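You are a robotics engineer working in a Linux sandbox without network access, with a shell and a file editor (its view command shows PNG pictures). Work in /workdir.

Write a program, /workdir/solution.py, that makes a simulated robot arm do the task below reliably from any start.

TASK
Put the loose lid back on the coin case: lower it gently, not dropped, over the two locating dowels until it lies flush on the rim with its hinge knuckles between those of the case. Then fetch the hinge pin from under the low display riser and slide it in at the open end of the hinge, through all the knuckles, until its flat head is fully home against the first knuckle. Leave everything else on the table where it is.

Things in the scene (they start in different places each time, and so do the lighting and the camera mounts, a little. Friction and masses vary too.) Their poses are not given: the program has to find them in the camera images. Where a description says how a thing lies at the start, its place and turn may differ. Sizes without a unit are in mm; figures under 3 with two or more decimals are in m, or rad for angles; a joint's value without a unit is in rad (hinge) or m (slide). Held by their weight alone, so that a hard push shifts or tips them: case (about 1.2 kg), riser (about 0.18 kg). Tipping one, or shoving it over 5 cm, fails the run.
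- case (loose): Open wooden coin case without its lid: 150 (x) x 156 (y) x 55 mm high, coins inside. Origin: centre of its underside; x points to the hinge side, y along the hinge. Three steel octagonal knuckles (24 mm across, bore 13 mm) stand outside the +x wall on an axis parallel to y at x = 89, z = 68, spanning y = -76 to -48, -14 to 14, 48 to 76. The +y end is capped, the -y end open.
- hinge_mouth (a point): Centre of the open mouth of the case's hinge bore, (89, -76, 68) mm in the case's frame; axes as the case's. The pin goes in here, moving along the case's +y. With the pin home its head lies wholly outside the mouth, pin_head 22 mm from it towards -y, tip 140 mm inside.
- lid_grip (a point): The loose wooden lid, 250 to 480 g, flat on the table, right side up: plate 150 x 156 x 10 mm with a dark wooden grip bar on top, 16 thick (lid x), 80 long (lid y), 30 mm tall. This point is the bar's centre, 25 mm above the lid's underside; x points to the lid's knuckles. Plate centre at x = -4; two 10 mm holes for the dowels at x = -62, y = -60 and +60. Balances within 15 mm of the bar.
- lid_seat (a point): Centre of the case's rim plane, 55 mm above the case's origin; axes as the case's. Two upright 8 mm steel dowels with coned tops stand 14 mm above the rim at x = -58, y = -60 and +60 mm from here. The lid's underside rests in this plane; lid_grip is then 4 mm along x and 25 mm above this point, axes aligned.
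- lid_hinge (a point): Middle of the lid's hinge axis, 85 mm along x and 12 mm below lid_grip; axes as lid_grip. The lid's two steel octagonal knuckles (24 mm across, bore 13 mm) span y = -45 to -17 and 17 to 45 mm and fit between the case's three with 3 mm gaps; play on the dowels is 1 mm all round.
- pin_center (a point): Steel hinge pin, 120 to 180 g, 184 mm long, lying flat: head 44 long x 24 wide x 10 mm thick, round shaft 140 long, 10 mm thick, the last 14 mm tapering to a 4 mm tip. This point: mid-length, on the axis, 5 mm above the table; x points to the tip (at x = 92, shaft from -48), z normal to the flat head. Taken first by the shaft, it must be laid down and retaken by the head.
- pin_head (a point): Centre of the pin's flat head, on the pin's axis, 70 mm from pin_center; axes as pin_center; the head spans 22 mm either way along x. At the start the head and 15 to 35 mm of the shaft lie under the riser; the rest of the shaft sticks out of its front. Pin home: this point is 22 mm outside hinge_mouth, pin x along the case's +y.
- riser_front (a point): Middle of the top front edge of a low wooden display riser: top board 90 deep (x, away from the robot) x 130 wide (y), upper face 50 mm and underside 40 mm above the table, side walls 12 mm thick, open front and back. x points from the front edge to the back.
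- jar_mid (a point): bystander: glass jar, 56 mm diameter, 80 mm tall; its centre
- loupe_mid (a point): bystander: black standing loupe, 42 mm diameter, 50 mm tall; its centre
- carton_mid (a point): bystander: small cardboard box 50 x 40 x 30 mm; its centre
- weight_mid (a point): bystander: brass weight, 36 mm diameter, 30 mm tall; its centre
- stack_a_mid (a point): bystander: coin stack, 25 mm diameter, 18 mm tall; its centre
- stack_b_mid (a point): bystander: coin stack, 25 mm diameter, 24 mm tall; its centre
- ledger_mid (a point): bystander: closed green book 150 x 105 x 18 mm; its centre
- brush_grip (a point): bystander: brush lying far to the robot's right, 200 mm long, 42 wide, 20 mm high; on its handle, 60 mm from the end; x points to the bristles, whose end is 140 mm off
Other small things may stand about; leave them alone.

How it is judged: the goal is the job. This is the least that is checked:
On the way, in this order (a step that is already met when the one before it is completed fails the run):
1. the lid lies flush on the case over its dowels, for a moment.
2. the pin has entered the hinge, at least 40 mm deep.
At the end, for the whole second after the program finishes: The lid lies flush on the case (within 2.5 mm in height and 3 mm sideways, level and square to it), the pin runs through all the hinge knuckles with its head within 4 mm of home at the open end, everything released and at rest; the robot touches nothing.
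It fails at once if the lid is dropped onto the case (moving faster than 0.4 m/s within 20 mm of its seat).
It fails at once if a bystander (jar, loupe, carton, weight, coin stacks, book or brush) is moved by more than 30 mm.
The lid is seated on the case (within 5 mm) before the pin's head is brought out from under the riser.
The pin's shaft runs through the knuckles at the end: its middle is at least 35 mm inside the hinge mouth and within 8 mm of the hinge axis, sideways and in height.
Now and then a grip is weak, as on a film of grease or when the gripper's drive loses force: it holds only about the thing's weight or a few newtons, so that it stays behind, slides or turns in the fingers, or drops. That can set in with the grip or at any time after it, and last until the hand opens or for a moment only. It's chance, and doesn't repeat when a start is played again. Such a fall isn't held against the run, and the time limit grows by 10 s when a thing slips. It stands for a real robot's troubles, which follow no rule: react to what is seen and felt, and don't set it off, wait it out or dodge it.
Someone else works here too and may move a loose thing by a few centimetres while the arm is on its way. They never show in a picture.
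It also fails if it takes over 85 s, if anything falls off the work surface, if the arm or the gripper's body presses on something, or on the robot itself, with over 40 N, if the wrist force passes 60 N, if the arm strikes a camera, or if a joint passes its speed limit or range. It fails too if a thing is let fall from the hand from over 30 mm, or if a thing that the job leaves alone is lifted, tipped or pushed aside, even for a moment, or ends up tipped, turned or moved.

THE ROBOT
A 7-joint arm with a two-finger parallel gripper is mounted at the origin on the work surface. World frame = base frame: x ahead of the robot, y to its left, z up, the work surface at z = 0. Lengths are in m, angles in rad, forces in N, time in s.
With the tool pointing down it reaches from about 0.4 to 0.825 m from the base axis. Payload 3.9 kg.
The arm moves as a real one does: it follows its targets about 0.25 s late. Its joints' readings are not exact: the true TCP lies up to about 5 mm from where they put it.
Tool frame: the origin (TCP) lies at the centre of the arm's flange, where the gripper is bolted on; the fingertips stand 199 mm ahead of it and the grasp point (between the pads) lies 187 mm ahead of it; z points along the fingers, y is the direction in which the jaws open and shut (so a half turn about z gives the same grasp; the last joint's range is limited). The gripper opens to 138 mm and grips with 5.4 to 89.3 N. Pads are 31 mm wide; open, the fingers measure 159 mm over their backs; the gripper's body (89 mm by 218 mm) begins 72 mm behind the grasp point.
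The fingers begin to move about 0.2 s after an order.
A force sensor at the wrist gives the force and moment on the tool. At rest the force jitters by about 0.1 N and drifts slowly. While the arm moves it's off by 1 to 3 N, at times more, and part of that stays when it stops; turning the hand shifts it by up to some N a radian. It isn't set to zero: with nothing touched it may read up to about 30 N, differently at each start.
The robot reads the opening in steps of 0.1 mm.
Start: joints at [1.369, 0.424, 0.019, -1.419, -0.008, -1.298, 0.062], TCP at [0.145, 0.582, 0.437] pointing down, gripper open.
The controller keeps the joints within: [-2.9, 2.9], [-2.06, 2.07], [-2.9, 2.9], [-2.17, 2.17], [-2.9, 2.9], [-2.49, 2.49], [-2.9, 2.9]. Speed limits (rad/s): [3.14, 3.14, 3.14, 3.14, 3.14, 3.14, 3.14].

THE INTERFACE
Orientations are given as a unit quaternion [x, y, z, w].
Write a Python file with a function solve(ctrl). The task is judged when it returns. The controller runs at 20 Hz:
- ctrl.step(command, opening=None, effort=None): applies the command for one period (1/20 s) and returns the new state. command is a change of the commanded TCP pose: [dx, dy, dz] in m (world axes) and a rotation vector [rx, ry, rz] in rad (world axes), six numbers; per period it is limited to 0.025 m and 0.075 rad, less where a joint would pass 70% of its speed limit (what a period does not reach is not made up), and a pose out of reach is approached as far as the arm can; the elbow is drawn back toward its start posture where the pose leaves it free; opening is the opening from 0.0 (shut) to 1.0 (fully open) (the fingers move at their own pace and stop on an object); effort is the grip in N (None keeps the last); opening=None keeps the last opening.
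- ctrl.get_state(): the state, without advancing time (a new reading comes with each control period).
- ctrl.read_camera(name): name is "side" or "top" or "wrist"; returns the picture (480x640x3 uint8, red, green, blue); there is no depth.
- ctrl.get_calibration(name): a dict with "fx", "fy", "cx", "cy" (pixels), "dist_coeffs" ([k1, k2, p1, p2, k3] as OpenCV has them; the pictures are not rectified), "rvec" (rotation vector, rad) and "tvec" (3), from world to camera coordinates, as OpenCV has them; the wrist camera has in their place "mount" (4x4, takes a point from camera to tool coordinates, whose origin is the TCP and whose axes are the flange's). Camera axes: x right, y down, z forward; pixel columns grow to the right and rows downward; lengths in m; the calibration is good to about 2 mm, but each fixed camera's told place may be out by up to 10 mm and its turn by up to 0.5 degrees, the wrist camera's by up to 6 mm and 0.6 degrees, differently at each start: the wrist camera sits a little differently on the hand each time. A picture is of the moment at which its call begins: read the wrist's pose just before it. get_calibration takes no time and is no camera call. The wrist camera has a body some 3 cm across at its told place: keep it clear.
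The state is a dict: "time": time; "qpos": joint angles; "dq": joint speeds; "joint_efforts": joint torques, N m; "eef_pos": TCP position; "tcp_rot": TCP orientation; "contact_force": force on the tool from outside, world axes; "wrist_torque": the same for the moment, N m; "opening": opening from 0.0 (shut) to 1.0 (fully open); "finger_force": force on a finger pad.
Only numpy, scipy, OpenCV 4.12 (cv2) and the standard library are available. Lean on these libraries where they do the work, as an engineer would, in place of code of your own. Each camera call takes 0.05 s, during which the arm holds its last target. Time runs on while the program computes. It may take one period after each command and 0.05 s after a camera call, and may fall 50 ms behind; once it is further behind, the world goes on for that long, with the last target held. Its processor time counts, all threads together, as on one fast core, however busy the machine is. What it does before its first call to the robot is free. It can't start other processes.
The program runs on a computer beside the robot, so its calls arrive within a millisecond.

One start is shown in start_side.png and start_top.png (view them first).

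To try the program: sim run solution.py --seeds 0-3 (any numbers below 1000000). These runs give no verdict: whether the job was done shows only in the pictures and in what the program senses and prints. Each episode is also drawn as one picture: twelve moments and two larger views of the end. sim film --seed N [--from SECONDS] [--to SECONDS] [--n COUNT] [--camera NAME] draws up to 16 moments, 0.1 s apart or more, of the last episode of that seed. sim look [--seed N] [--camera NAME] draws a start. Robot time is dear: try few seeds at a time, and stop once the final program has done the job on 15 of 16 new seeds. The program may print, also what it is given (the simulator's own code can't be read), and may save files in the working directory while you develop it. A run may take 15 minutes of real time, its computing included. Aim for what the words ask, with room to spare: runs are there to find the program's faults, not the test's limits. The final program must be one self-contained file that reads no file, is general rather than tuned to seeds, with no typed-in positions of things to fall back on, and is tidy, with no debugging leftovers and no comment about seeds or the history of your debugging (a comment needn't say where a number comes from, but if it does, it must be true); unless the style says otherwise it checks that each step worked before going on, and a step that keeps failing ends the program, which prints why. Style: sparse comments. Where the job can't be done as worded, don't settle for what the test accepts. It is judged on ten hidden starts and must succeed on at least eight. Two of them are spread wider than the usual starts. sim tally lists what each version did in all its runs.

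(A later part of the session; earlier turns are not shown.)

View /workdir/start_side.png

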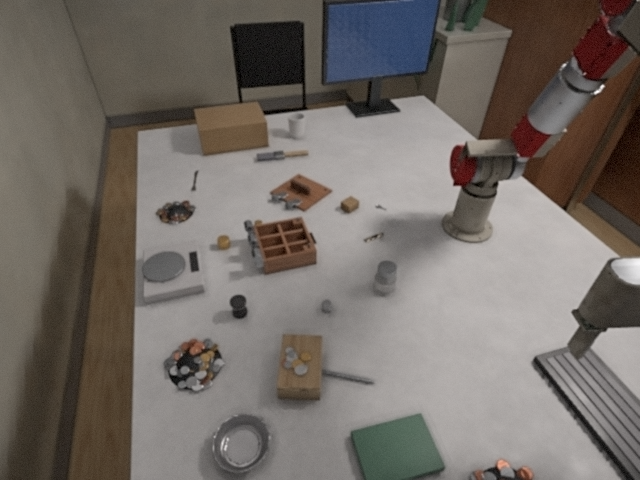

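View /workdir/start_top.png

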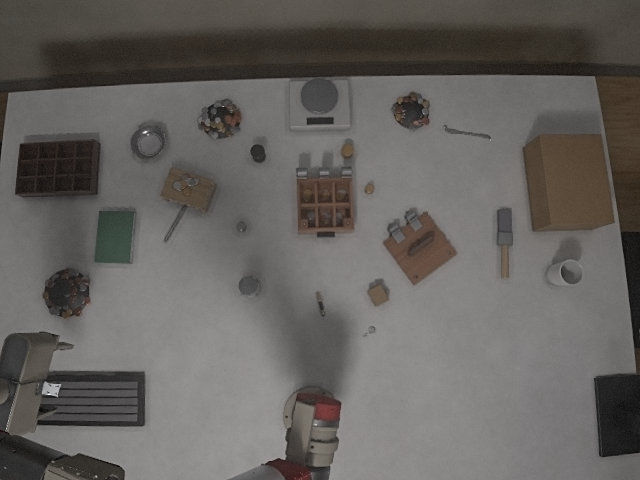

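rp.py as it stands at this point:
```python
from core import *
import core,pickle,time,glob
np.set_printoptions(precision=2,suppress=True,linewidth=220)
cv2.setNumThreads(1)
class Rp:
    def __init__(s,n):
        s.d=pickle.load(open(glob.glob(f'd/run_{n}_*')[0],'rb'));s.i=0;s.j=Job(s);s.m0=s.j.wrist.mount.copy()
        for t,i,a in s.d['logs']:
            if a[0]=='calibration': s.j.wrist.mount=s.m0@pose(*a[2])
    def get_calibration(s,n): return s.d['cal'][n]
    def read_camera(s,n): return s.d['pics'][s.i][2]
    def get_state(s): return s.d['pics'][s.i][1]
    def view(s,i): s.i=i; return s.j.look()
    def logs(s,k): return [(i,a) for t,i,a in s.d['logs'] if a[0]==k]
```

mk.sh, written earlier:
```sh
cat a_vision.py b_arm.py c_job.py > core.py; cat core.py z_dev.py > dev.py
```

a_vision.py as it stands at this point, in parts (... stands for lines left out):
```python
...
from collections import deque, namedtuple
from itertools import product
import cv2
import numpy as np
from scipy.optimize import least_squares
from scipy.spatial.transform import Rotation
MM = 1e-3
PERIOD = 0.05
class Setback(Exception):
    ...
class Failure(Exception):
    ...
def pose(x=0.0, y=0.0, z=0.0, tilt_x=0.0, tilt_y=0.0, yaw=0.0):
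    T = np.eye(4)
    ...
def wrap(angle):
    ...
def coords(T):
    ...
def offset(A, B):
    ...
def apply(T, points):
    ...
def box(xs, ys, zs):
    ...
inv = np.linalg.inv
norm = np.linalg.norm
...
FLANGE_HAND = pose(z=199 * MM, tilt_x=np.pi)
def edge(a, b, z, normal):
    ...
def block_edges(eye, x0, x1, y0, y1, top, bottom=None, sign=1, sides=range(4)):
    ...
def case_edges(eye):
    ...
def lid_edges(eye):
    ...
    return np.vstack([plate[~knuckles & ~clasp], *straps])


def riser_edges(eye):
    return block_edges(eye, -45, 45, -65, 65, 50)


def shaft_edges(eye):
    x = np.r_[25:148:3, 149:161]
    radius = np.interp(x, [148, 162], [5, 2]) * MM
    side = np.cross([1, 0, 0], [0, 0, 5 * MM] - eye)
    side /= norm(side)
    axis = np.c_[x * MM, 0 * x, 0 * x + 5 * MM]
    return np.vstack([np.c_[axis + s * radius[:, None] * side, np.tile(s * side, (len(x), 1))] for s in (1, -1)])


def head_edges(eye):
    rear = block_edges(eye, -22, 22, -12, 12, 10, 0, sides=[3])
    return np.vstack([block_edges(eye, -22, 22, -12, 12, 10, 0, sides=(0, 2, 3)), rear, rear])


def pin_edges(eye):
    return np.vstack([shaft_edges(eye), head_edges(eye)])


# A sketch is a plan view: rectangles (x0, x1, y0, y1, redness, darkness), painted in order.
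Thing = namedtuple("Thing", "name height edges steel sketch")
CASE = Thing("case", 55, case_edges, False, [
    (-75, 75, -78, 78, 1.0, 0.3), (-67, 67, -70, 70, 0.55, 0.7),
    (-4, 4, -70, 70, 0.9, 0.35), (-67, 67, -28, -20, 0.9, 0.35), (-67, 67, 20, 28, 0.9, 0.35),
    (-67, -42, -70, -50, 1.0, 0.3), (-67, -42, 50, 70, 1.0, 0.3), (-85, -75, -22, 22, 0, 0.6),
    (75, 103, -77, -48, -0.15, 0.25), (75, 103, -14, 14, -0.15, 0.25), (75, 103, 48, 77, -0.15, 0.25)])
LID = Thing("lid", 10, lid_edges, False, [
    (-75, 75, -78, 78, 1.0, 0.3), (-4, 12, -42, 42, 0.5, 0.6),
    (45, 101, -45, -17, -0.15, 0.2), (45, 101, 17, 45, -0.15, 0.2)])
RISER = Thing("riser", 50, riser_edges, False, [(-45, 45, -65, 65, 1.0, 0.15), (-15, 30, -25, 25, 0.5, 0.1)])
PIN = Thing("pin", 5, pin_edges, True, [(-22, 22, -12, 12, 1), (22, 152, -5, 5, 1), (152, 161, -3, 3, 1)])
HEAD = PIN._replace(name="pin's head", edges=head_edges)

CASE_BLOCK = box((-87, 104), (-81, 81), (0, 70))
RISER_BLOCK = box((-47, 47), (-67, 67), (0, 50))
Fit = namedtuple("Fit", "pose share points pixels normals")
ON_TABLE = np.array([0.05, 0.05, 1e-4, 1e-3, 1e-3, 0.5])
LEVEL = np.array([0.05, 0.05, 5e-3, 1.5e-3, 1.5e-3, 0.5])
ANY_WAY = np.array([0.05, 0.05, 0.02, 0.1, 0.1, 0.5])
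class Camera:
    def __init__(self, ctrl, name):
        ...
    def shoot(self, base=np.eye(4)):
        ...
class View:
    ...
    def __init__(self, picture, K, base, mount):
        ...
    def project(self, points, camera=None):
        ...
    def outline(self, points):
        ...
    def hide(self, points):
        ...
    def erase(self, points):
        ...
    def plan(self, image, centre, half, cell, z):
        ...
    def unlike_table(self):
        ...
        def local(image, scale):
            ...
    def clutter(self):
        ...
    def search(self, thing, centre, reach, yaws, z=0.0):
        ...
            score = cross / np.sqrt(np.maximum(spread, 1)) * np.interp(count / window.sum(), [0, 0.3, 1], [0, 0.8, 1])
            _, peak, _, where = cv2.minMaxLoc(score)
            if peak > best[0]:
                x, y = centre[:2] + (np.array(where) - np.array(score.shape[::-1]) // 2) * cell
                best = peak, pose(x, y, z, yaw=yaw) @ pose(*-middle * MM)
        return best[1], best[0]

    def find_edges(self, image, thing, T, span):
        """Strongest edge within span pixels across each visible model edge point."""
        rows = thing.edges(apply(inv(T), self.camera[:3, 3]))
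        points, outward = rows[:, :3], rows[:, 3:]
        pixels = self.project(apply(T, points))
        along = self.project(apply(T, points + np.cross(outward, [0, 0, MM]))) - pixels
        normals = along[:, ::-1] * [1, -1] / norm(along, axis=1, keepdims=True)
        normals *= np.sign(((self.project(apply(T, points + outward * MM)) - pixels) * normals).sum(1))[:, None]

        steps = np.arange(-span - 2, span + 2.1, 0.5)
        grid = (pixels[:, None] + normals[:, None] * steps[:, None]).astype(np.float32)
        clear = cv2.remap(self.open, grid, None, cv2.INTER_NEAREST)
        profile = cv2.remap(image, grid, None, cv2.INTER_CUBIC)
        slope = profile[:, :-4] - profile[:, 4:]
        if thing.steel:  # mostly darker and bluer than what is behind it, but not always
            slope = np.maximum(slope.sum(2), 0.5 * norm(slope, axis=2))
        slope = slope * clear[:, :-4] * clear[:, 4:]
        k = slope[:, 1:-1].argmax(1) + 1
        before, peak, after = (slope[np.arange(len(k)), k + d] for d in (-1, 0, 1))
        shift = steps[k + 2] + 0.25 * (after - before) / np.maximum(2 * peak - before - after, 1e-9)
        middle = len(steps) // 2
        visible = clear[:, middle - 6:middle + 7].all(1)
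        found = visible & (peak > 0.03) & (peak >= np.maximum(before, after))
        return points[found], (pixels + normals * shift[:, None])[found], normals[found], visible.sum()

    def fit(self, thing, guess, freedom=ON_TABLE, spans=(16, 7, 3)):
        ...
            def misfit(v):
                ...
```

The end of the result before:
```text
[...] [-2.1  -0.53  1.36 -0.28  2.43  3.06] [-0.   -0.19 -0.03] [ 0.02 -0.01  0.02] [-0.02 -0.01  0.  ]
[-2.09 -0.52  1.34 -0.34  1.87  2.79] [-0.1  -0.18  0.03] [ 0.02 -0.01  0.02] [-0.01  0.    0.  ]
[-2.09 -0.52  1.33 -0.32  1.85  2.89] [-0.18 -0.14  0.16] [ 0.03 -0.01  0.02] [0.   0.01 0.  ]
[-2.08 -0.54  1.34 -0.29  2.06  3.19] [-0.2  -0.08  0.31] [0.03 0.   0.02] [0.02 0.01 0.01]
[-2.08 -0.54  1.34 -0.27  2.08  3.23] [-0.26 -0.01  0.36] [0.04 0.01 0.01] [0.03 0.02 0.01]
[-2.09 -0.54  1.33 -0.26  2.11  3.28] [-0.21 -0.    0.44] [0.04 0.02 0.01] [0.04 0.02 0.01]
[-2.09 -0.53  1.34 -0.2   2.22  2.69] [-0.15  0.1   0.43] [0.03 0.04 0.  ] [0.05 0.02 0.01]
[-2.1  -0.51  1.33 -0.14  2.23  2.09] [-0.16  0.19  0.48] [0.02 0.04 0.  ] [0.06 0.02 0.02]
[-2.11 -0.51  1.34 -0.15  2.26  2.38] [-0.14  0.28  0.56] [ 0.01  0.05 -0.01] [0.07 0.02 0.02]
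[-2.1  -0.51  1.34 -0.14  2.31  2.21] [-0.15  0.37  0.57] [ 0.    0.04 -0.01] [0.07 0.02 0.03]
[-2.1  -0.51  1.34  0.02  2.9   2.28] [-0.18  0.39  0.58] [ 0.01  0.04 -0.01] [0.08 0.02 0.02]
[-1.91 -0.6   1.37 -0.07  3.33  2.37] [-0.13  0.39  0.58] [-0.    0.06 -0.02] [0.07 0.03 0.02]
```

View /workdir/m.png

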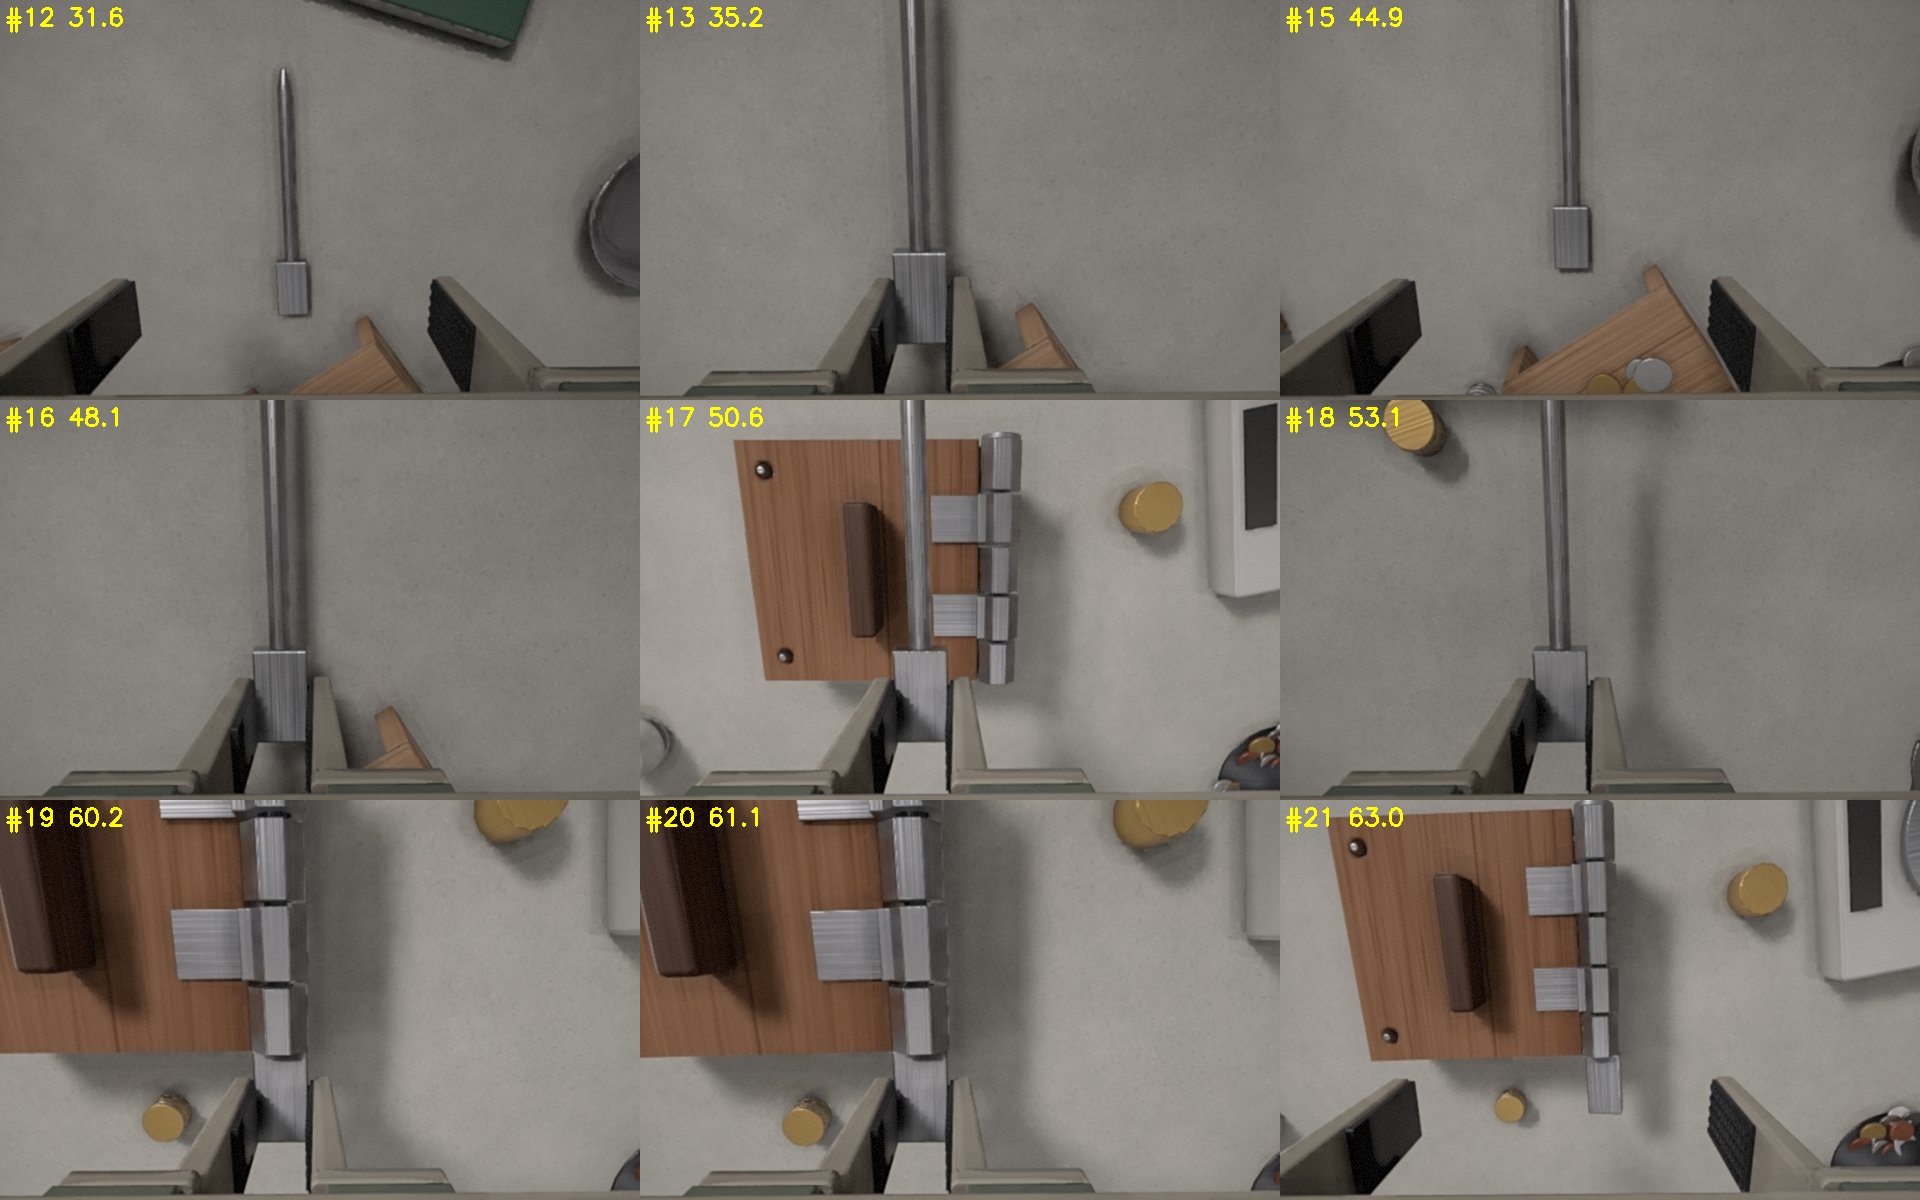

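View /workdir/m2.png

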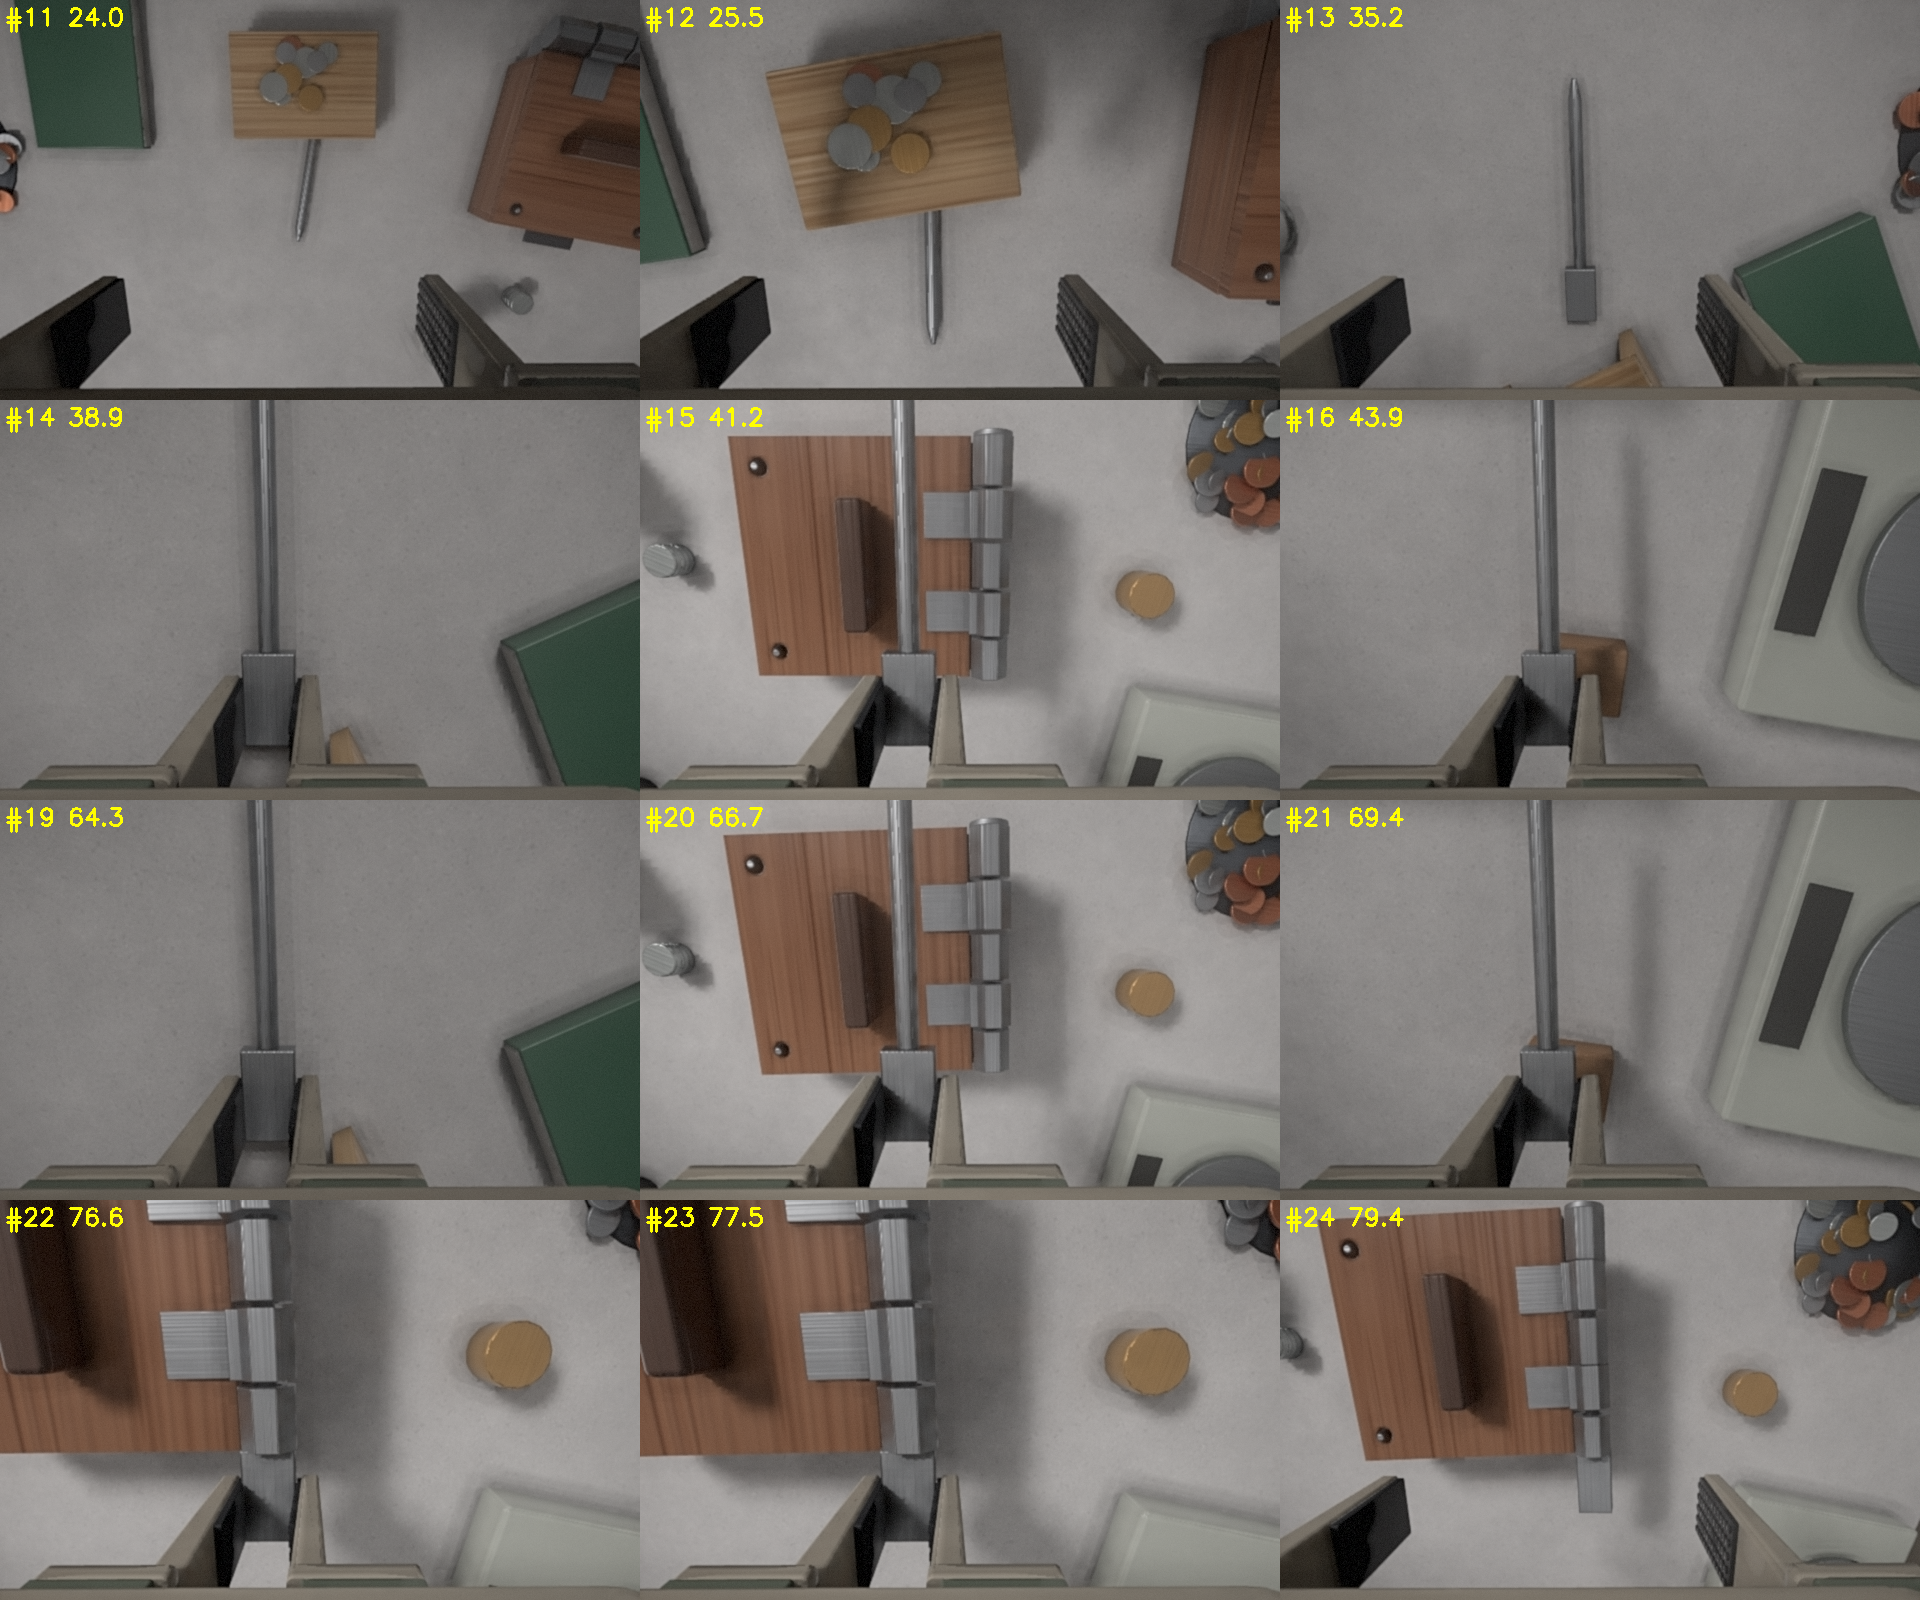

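```bash
cd /workdir; python3 - <<'E'
s=open('a_vision.py').read()
a=s.index('def shaft_edges');b=s.index('# A sketch is')
s=s[:a]+'''def head_edges(eye):
    """The ends count thrice, as little else tells where the pin lies along its axis."""
    ends = block_edges(eye, -22, 22, -11, 11, 10, 0, sides=(1, 3))
    ends = ends[(ends[:, 0] < 0) | (abs(ends[:, 1]) > 6 * MM)]
    return np.vstack([block_edges(eye, -22, 22, -12, 12, 10, 0, sides=(0, 2)), ends, ends, ends])


def pin_edges(eye):
    x = np.r_[25:148:3, 149:162]
    radius = np.interp(x, [148, 162], [5, 2]) * MM
    side = np.cross([1, 0, 0], [0, 0, 5 * MM] - eye)
    side /= norm(side)
    axis = np.c_[x * MM, 0 * x, 0 * x + 5 * MM]
    flanks = [np.c_[axis + s * radius[:, None] * side, np.tile(s * side, (len(x), 1))] for s in (1, -1)]
    return np.vstack([*flanks, edge((162, -1), (162, 1), 5, (1, 0)), head_edges(eye)])


'''+s[b:]
a=s.index('    def find_edges');
s=s[:a]+'''    def silhouette(self, thing, T):
        """The thing's edge points in its own frame, their pixels and their normals in the picture."""
        rows = thing.edges(apply(inv(T), self.camera[:3, 3]))
        points, outward = rows[:, :3], rows[:, 3:]
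        pixels = self.project(apply(T, points))
        along = self.project(apply(T, points + np.cross(outward, [0, 0, MM]))) - pixels
        normals = along[:, ::-1] * [1, -1] / norm(along, axis=1, keepdims=True)
        normals *= np.sign(((self.project(apply(T, points + outward * MM)) - pixels) * normals).sum(1))[:, None]
        return points, pixels, normals

    def find_edges(self, image, thing, T, span):
        """Strongest fall of the image within span pixels across each visible edge point."""
        points, pixels, normals = self.silhouette(thing, T)
        steps = np.arange(-span - 2, span + 2.1, 0.5)
        grid = (pixels[:, None] + normals[:, None] * steps[:, None]).astype(np.float32)
        clear = cv2.remap(self.open, grid, None, cv2.INTER_NEAREST)
        profile = cv2.remap(image, grid, None, cv2.INTER_CUBIC)
        slope = (profile[:, :-4] - profile[:, 4:]) * clear[:, :-4] * clear[:, 4:]
        k = slope[:, 1:-1].argmax(1) + 1
        before, peak, after = (slope[np.arange(len(k)), k + d] for d in (-1, 0, 1))
        shift = steps[k + 2] + 0.25 * (after - before) / np.maximum(2 * peak - before - after, 1e-9)
        middle = len(steps) // 2
        visible = clear[:, middle - 6:middle + 7].all(1)
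        found = visible & (peak > 0.03) & (peak >= np.maximum(before, after))
        return points[found], (pixels + normals * shift[:, None])[found], normals[found], visible.sum()

    def fit(self, thing, guess, freedom=ON_TABLE, spans=(16, 7, 3)):
        """Refine a wooden thing's pose on its edges; share is the part of them that then agree."""
        image = cv2.GaussianBlur(self.red, (0, 0), 0.8)
        x = np.zeros(6)
        for span in spans:
            points, pixels, normals, visible = self.find_edges(image, thing, guess @ pose(*x * freedom), span)
            if len(points) < 15:
                return Fit(guess, 0.0, points, pixels, normals)

            def misfit(v):
                return ((self.project(apply(guess @ pose(*v * freedom), points)) - pixels) * normals).sum(1)
            x = least_squares(lambda v: np.r_[misfit(v), v * span / 3], x, loss="cauchy", f_scale=span / 6,
                              x_scale="jac", ftol=1e-4, max_nfev=15).x
        good = abs(misfit(x)) < 1.2
        return Fit(guess @ pose(*x * freedom), good.sum() / visible, points[good], pixels[good], normals[good])

    def align(self, thing, guess, *scans):
        """Try each scan's displacements in turn and keep the pose whose whole outline lies best on edges.

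        Highlights on steel give stronger edges than its outline does, so strength saturates."""
        image = cv2.GaussianBlur(cv2.merge([self.grey, 3 * self.red]), (0, 0), 0.7)
        for moves in scans:
            points, _, normals = self.silhouette(thing, guess)
            poses = guess @ moves
            world = np.swapaxes(poses[:, :3] @ np.c_[points, np.ones(len(points))].T, 1, 2)
            pixels = self.project(world.reshape(-1, 3)).reshape(len(poses), -1, 2)
            outer, inner = (cv2.remap(image, (pixels + s * normals).astype(np.float32), None, cv2.INTER_LINEAR)
                            for s in (1, -1))
            rise = outer - inner
            strength = np.maximum(rise.sum(2), 0.6 * norm(rise, axis=2))
            visible = cv2.remap(self.open, pixels.astype(np.float32), None, cv2.INTER_NEAREST).mean(0) > 0.5
            score = (strength / (strength + 0.12) * visible).sum(1) / max(visible.sum(), 20)
            guess = poses[score.argmax()]
        return guess, score.max()


def slides(reach, step):
    return np.array([pose(x) for x in np.arange(-reach, reach + step / 2, step)])


def sways(reach, step):
    """Sideways shifts of the pin's head and of its tip."""
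    ys = np.arange(-reach, reach + step / 2, step)
    return np.array([pose(y=head, yaw=(tip - head) / 0.162) for head in ys for tip in ys])


PIN_SCANS = sways(7 * MM, 0.7 * MM), slides(14 * MM, 0.4 * MM), sways(1 * MM, 0.2 * MM), slides(3 * MM, 0.2 * MM)
FINE_SWAYS = sways(1.5 * MM, 0.1 * MM)
DROOPS = np.array([pose(z=5 * MM, tilt_y=a) @ pose(z=-5 * MM) for a in np.arange(-0.1, 0.4, 0.003)])
'''
open('a_vision.py','w').write(s)
E
sh mk.sh; cat > t7.py <<'E'
from rp import *
import sys
out=[]
def draw(v,i,th,T):
    im=cv2.remap(r.d['pics'][i][2],*r.j.wrist.maps,1)[...,::-1];im=cv2.resize(im,None,fx=3,fy=3,interpolation=2)
    p=v.silhouette(th,T)[1]
    for u in p: cv2.circle(im,(u*3+1).round().astype(int),1,(0,0,255),-1)
    x=int(np.median(p[:,0])*3);out.append(im[:1140,x-95:x+95])
for n in (4,5):
    r=Rp(n);ris=pose(*r.logs('riser')[1][1][2])
    for i,a in r.logs('pin'):
        v=r.view(i);v.hide(apply(ris,RISER_BLOCK));g=pose(*a[3])
        t=time.time();F,sc=v.search(PIN,(g@pose(.07))[:2,3],.05,a[3][5]+np.arange(-.27,.3,.06),a[3][2]);t1=time.time();T,s=v.align(PIN,F,*PIN_SCANS)
        print(n,i,round(sc,2),round(s,2),coords(T)*1e3,offset(g,T)*1e3,offset(F,T)*1e3,round(t1-t,3),round(time.time()-t1,3));draw(v,i,PIN,T)
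cv2.imwrite('m.png',np.hstack(out));out=[]
for n,I in ((3,(13,14,15,16)),(4,(13,16,17,18)),(5,(14,15,16,19,20,21))):
    r=Rp(n)
    for i in I:
        v=r.view(i);g=v.base@pose(.004,0,-.001)
        T,s=v.align(PIN,g,sways(3*MM,.3*MM),slides(.012,.0002),FINE_SWAYS);D,s2=v.align(PIN,g@pose(offset(g,T)[0]),DROOPS)
        print(n,i,round(s,2),offset(v.base,T)*1e3,round(s2,2),offset(g,D)[4].round(3));draw(v,i,PIN,T)
cv2.imwrite('m2.png',np.hstack(out[:1]+out[4:]))
for n in (4,5):
    S=Rp(n).d['steps'];print([(round(s[0]['time'],2),round(s[0]['finger_force'],1),round(s[0]['opening']*138,2)) for a,s in zip(S,S[1:]) if a[0]['finger_force']>70 and s[0]['finger_force']<70])
E
python3 t7.py
```

View /workdir/m.png

View /workdir/m2.png

```text
4 10 0.8 0.6 [ 618.56  253.67    0.87   -0.      0.   2628.68] [ -6.41   3.52   0.    -0.     0.01 -14.44] [ -4.99   6.72   0.    -0.     0.   -44.44] 0.057 0.012
4 11 0.82 0.6 [ 615.34  259.01    0.87   -0.      0.   2638.54] [-1.53  0.66  0.    0.    0.01 -7.04] [ -0.19   3.71   0.    -0.     0.   -37.04] 0.052 0.011
4 12 0.9 0.56 [ 550.73  325.31    0.88   -0.      0.   1886.  ] [-0.05  0.28  0.    0.02  0.03 -5.19] [ -2.39   3.07   0.    -0.     0.   -35.19] 0.054 0.012
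4 14 0.9 0.57 [ 552.33  318.37    0.87   -0.      0.   1892.48] [ 0.45  0.71  0.    0.01 -0.   -8.89] [ -0.     2.8    0.    -0.     0.   -38.89] 0.052 0.011
4 15 0.88 0.54 [ 553.04  318.02    0.88   -0.      0.   1891.22] [  0.15   2.59  -0.    -0.01   0.03 -24.44] [-0.4   0.5   0.   -0.    0.    5.56] 0.054 0.012
5 11 0.74 0.53 [ 557.96  364.1     0.4    -0.      0.   3333.38] [ -8.19   4.42   0.     0.     0.01 -19.38] [ -6.58   6.29   0.    -0.     0.   -49.38] 0.054 0.012
5 12 0.78 0.58 [ 554.14  363.64    0.4    -0.      0.   3338.47] [-5.29  0.84  0.    0.    0.01 -2.1 ] [ -1.38   4.14   0.    -0.     0.   -32.1 ] 0.052 0.011
5 13 0.9 0.57 [ 440.96  386.72    0.4    -0.      0.   3057.31] [ 0.07 -0.01  0.   -0.   -0.01 -2.22] [-0.4  -2.11  0.   -0.    0.   27.78] 0.052 0.012
5 17 0.86 0.51 [ 441.4   387.6     0.4    -0.      0.   3065.39] [ 0.28  0.26 -0.   -0.01  0.01 -2.84] [-2.19 -2.04  0.   -0.    0.   27.16] 0.053 0.011
5 18 0.87 0.6 [ 440.56  387.11    0.4    -0.      0.   3067.93] [ 0.27 -0.16  0.    0.   -0.02  1.48] [ 1.8  -2.05  0.   -0.    0.   31.48] 0.053 0.011
3 13 0.52 [ 6.8  -0.29 -1.    0.    0.    1.23] 0.49 0.029
3 14 0.61 [ 8.79 -0.16 -1.   -0.   -0.   -7.41] 0.64 0.137
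3 15 0.66 [ 9.2  -0.62 -1.    0.    0.   -3.09] 0.64 0.143
3 16 0.57 [ 9.2  -0.15 -1.   -0.    0.   -7.41] 0.58 0.125
4 13 0.54 [ 7.    0.62 -1.    0.   -0.    3.7 ] 0.44 -0.076
4 16 0.51 [ 8.    0.71 -1.   -0.    0.    1.85] 0.42 -0.076
4 17 0.68 [ 7.6  0.9 -1.  -0.  -0.   0. ] 0.59 -0.028
4 18 0.65 [ 7.6   0.33 -1.   -0.   -0.    4.94] 0.57 -0.067
5 14 0.53 [ 5.2   0.4  -1.    0.   -0.   -4.32] 0.5 0.005
5 15 0.68 [ 4.6   0.4  -1.   -0.   -0.   -4.94] 0.65 0.005
5 16 0.64 [ 5.   0.3 -1.   0.  -0.  -3.7] 0.61 0.011
5 19 0.53 [ 2.6   0.39 -1.   -0.    0.    6.17] 0.43 -0.067
5 20 0.69 [ 7.2   0.71 -1.    0.    0.    2.47] 0.61 -0.067
5 21 0.68 [ 7.2   0.51 -1.   -0.    0.    4.94] 0.59 -0.067
[(17.39, 0.0, 21.59), (27.35, 0.0, 14.67), (37.23, 0.0, 29.48), (61.43, 0.1, 28.79)]
[(20.29, 0.0, 21.73), (31.02, 0.0, 14.67), (38.31, 52.8, 23.67), (53.56, 0.0, 29.35), (77.85, 0.1, 28.79)]
```

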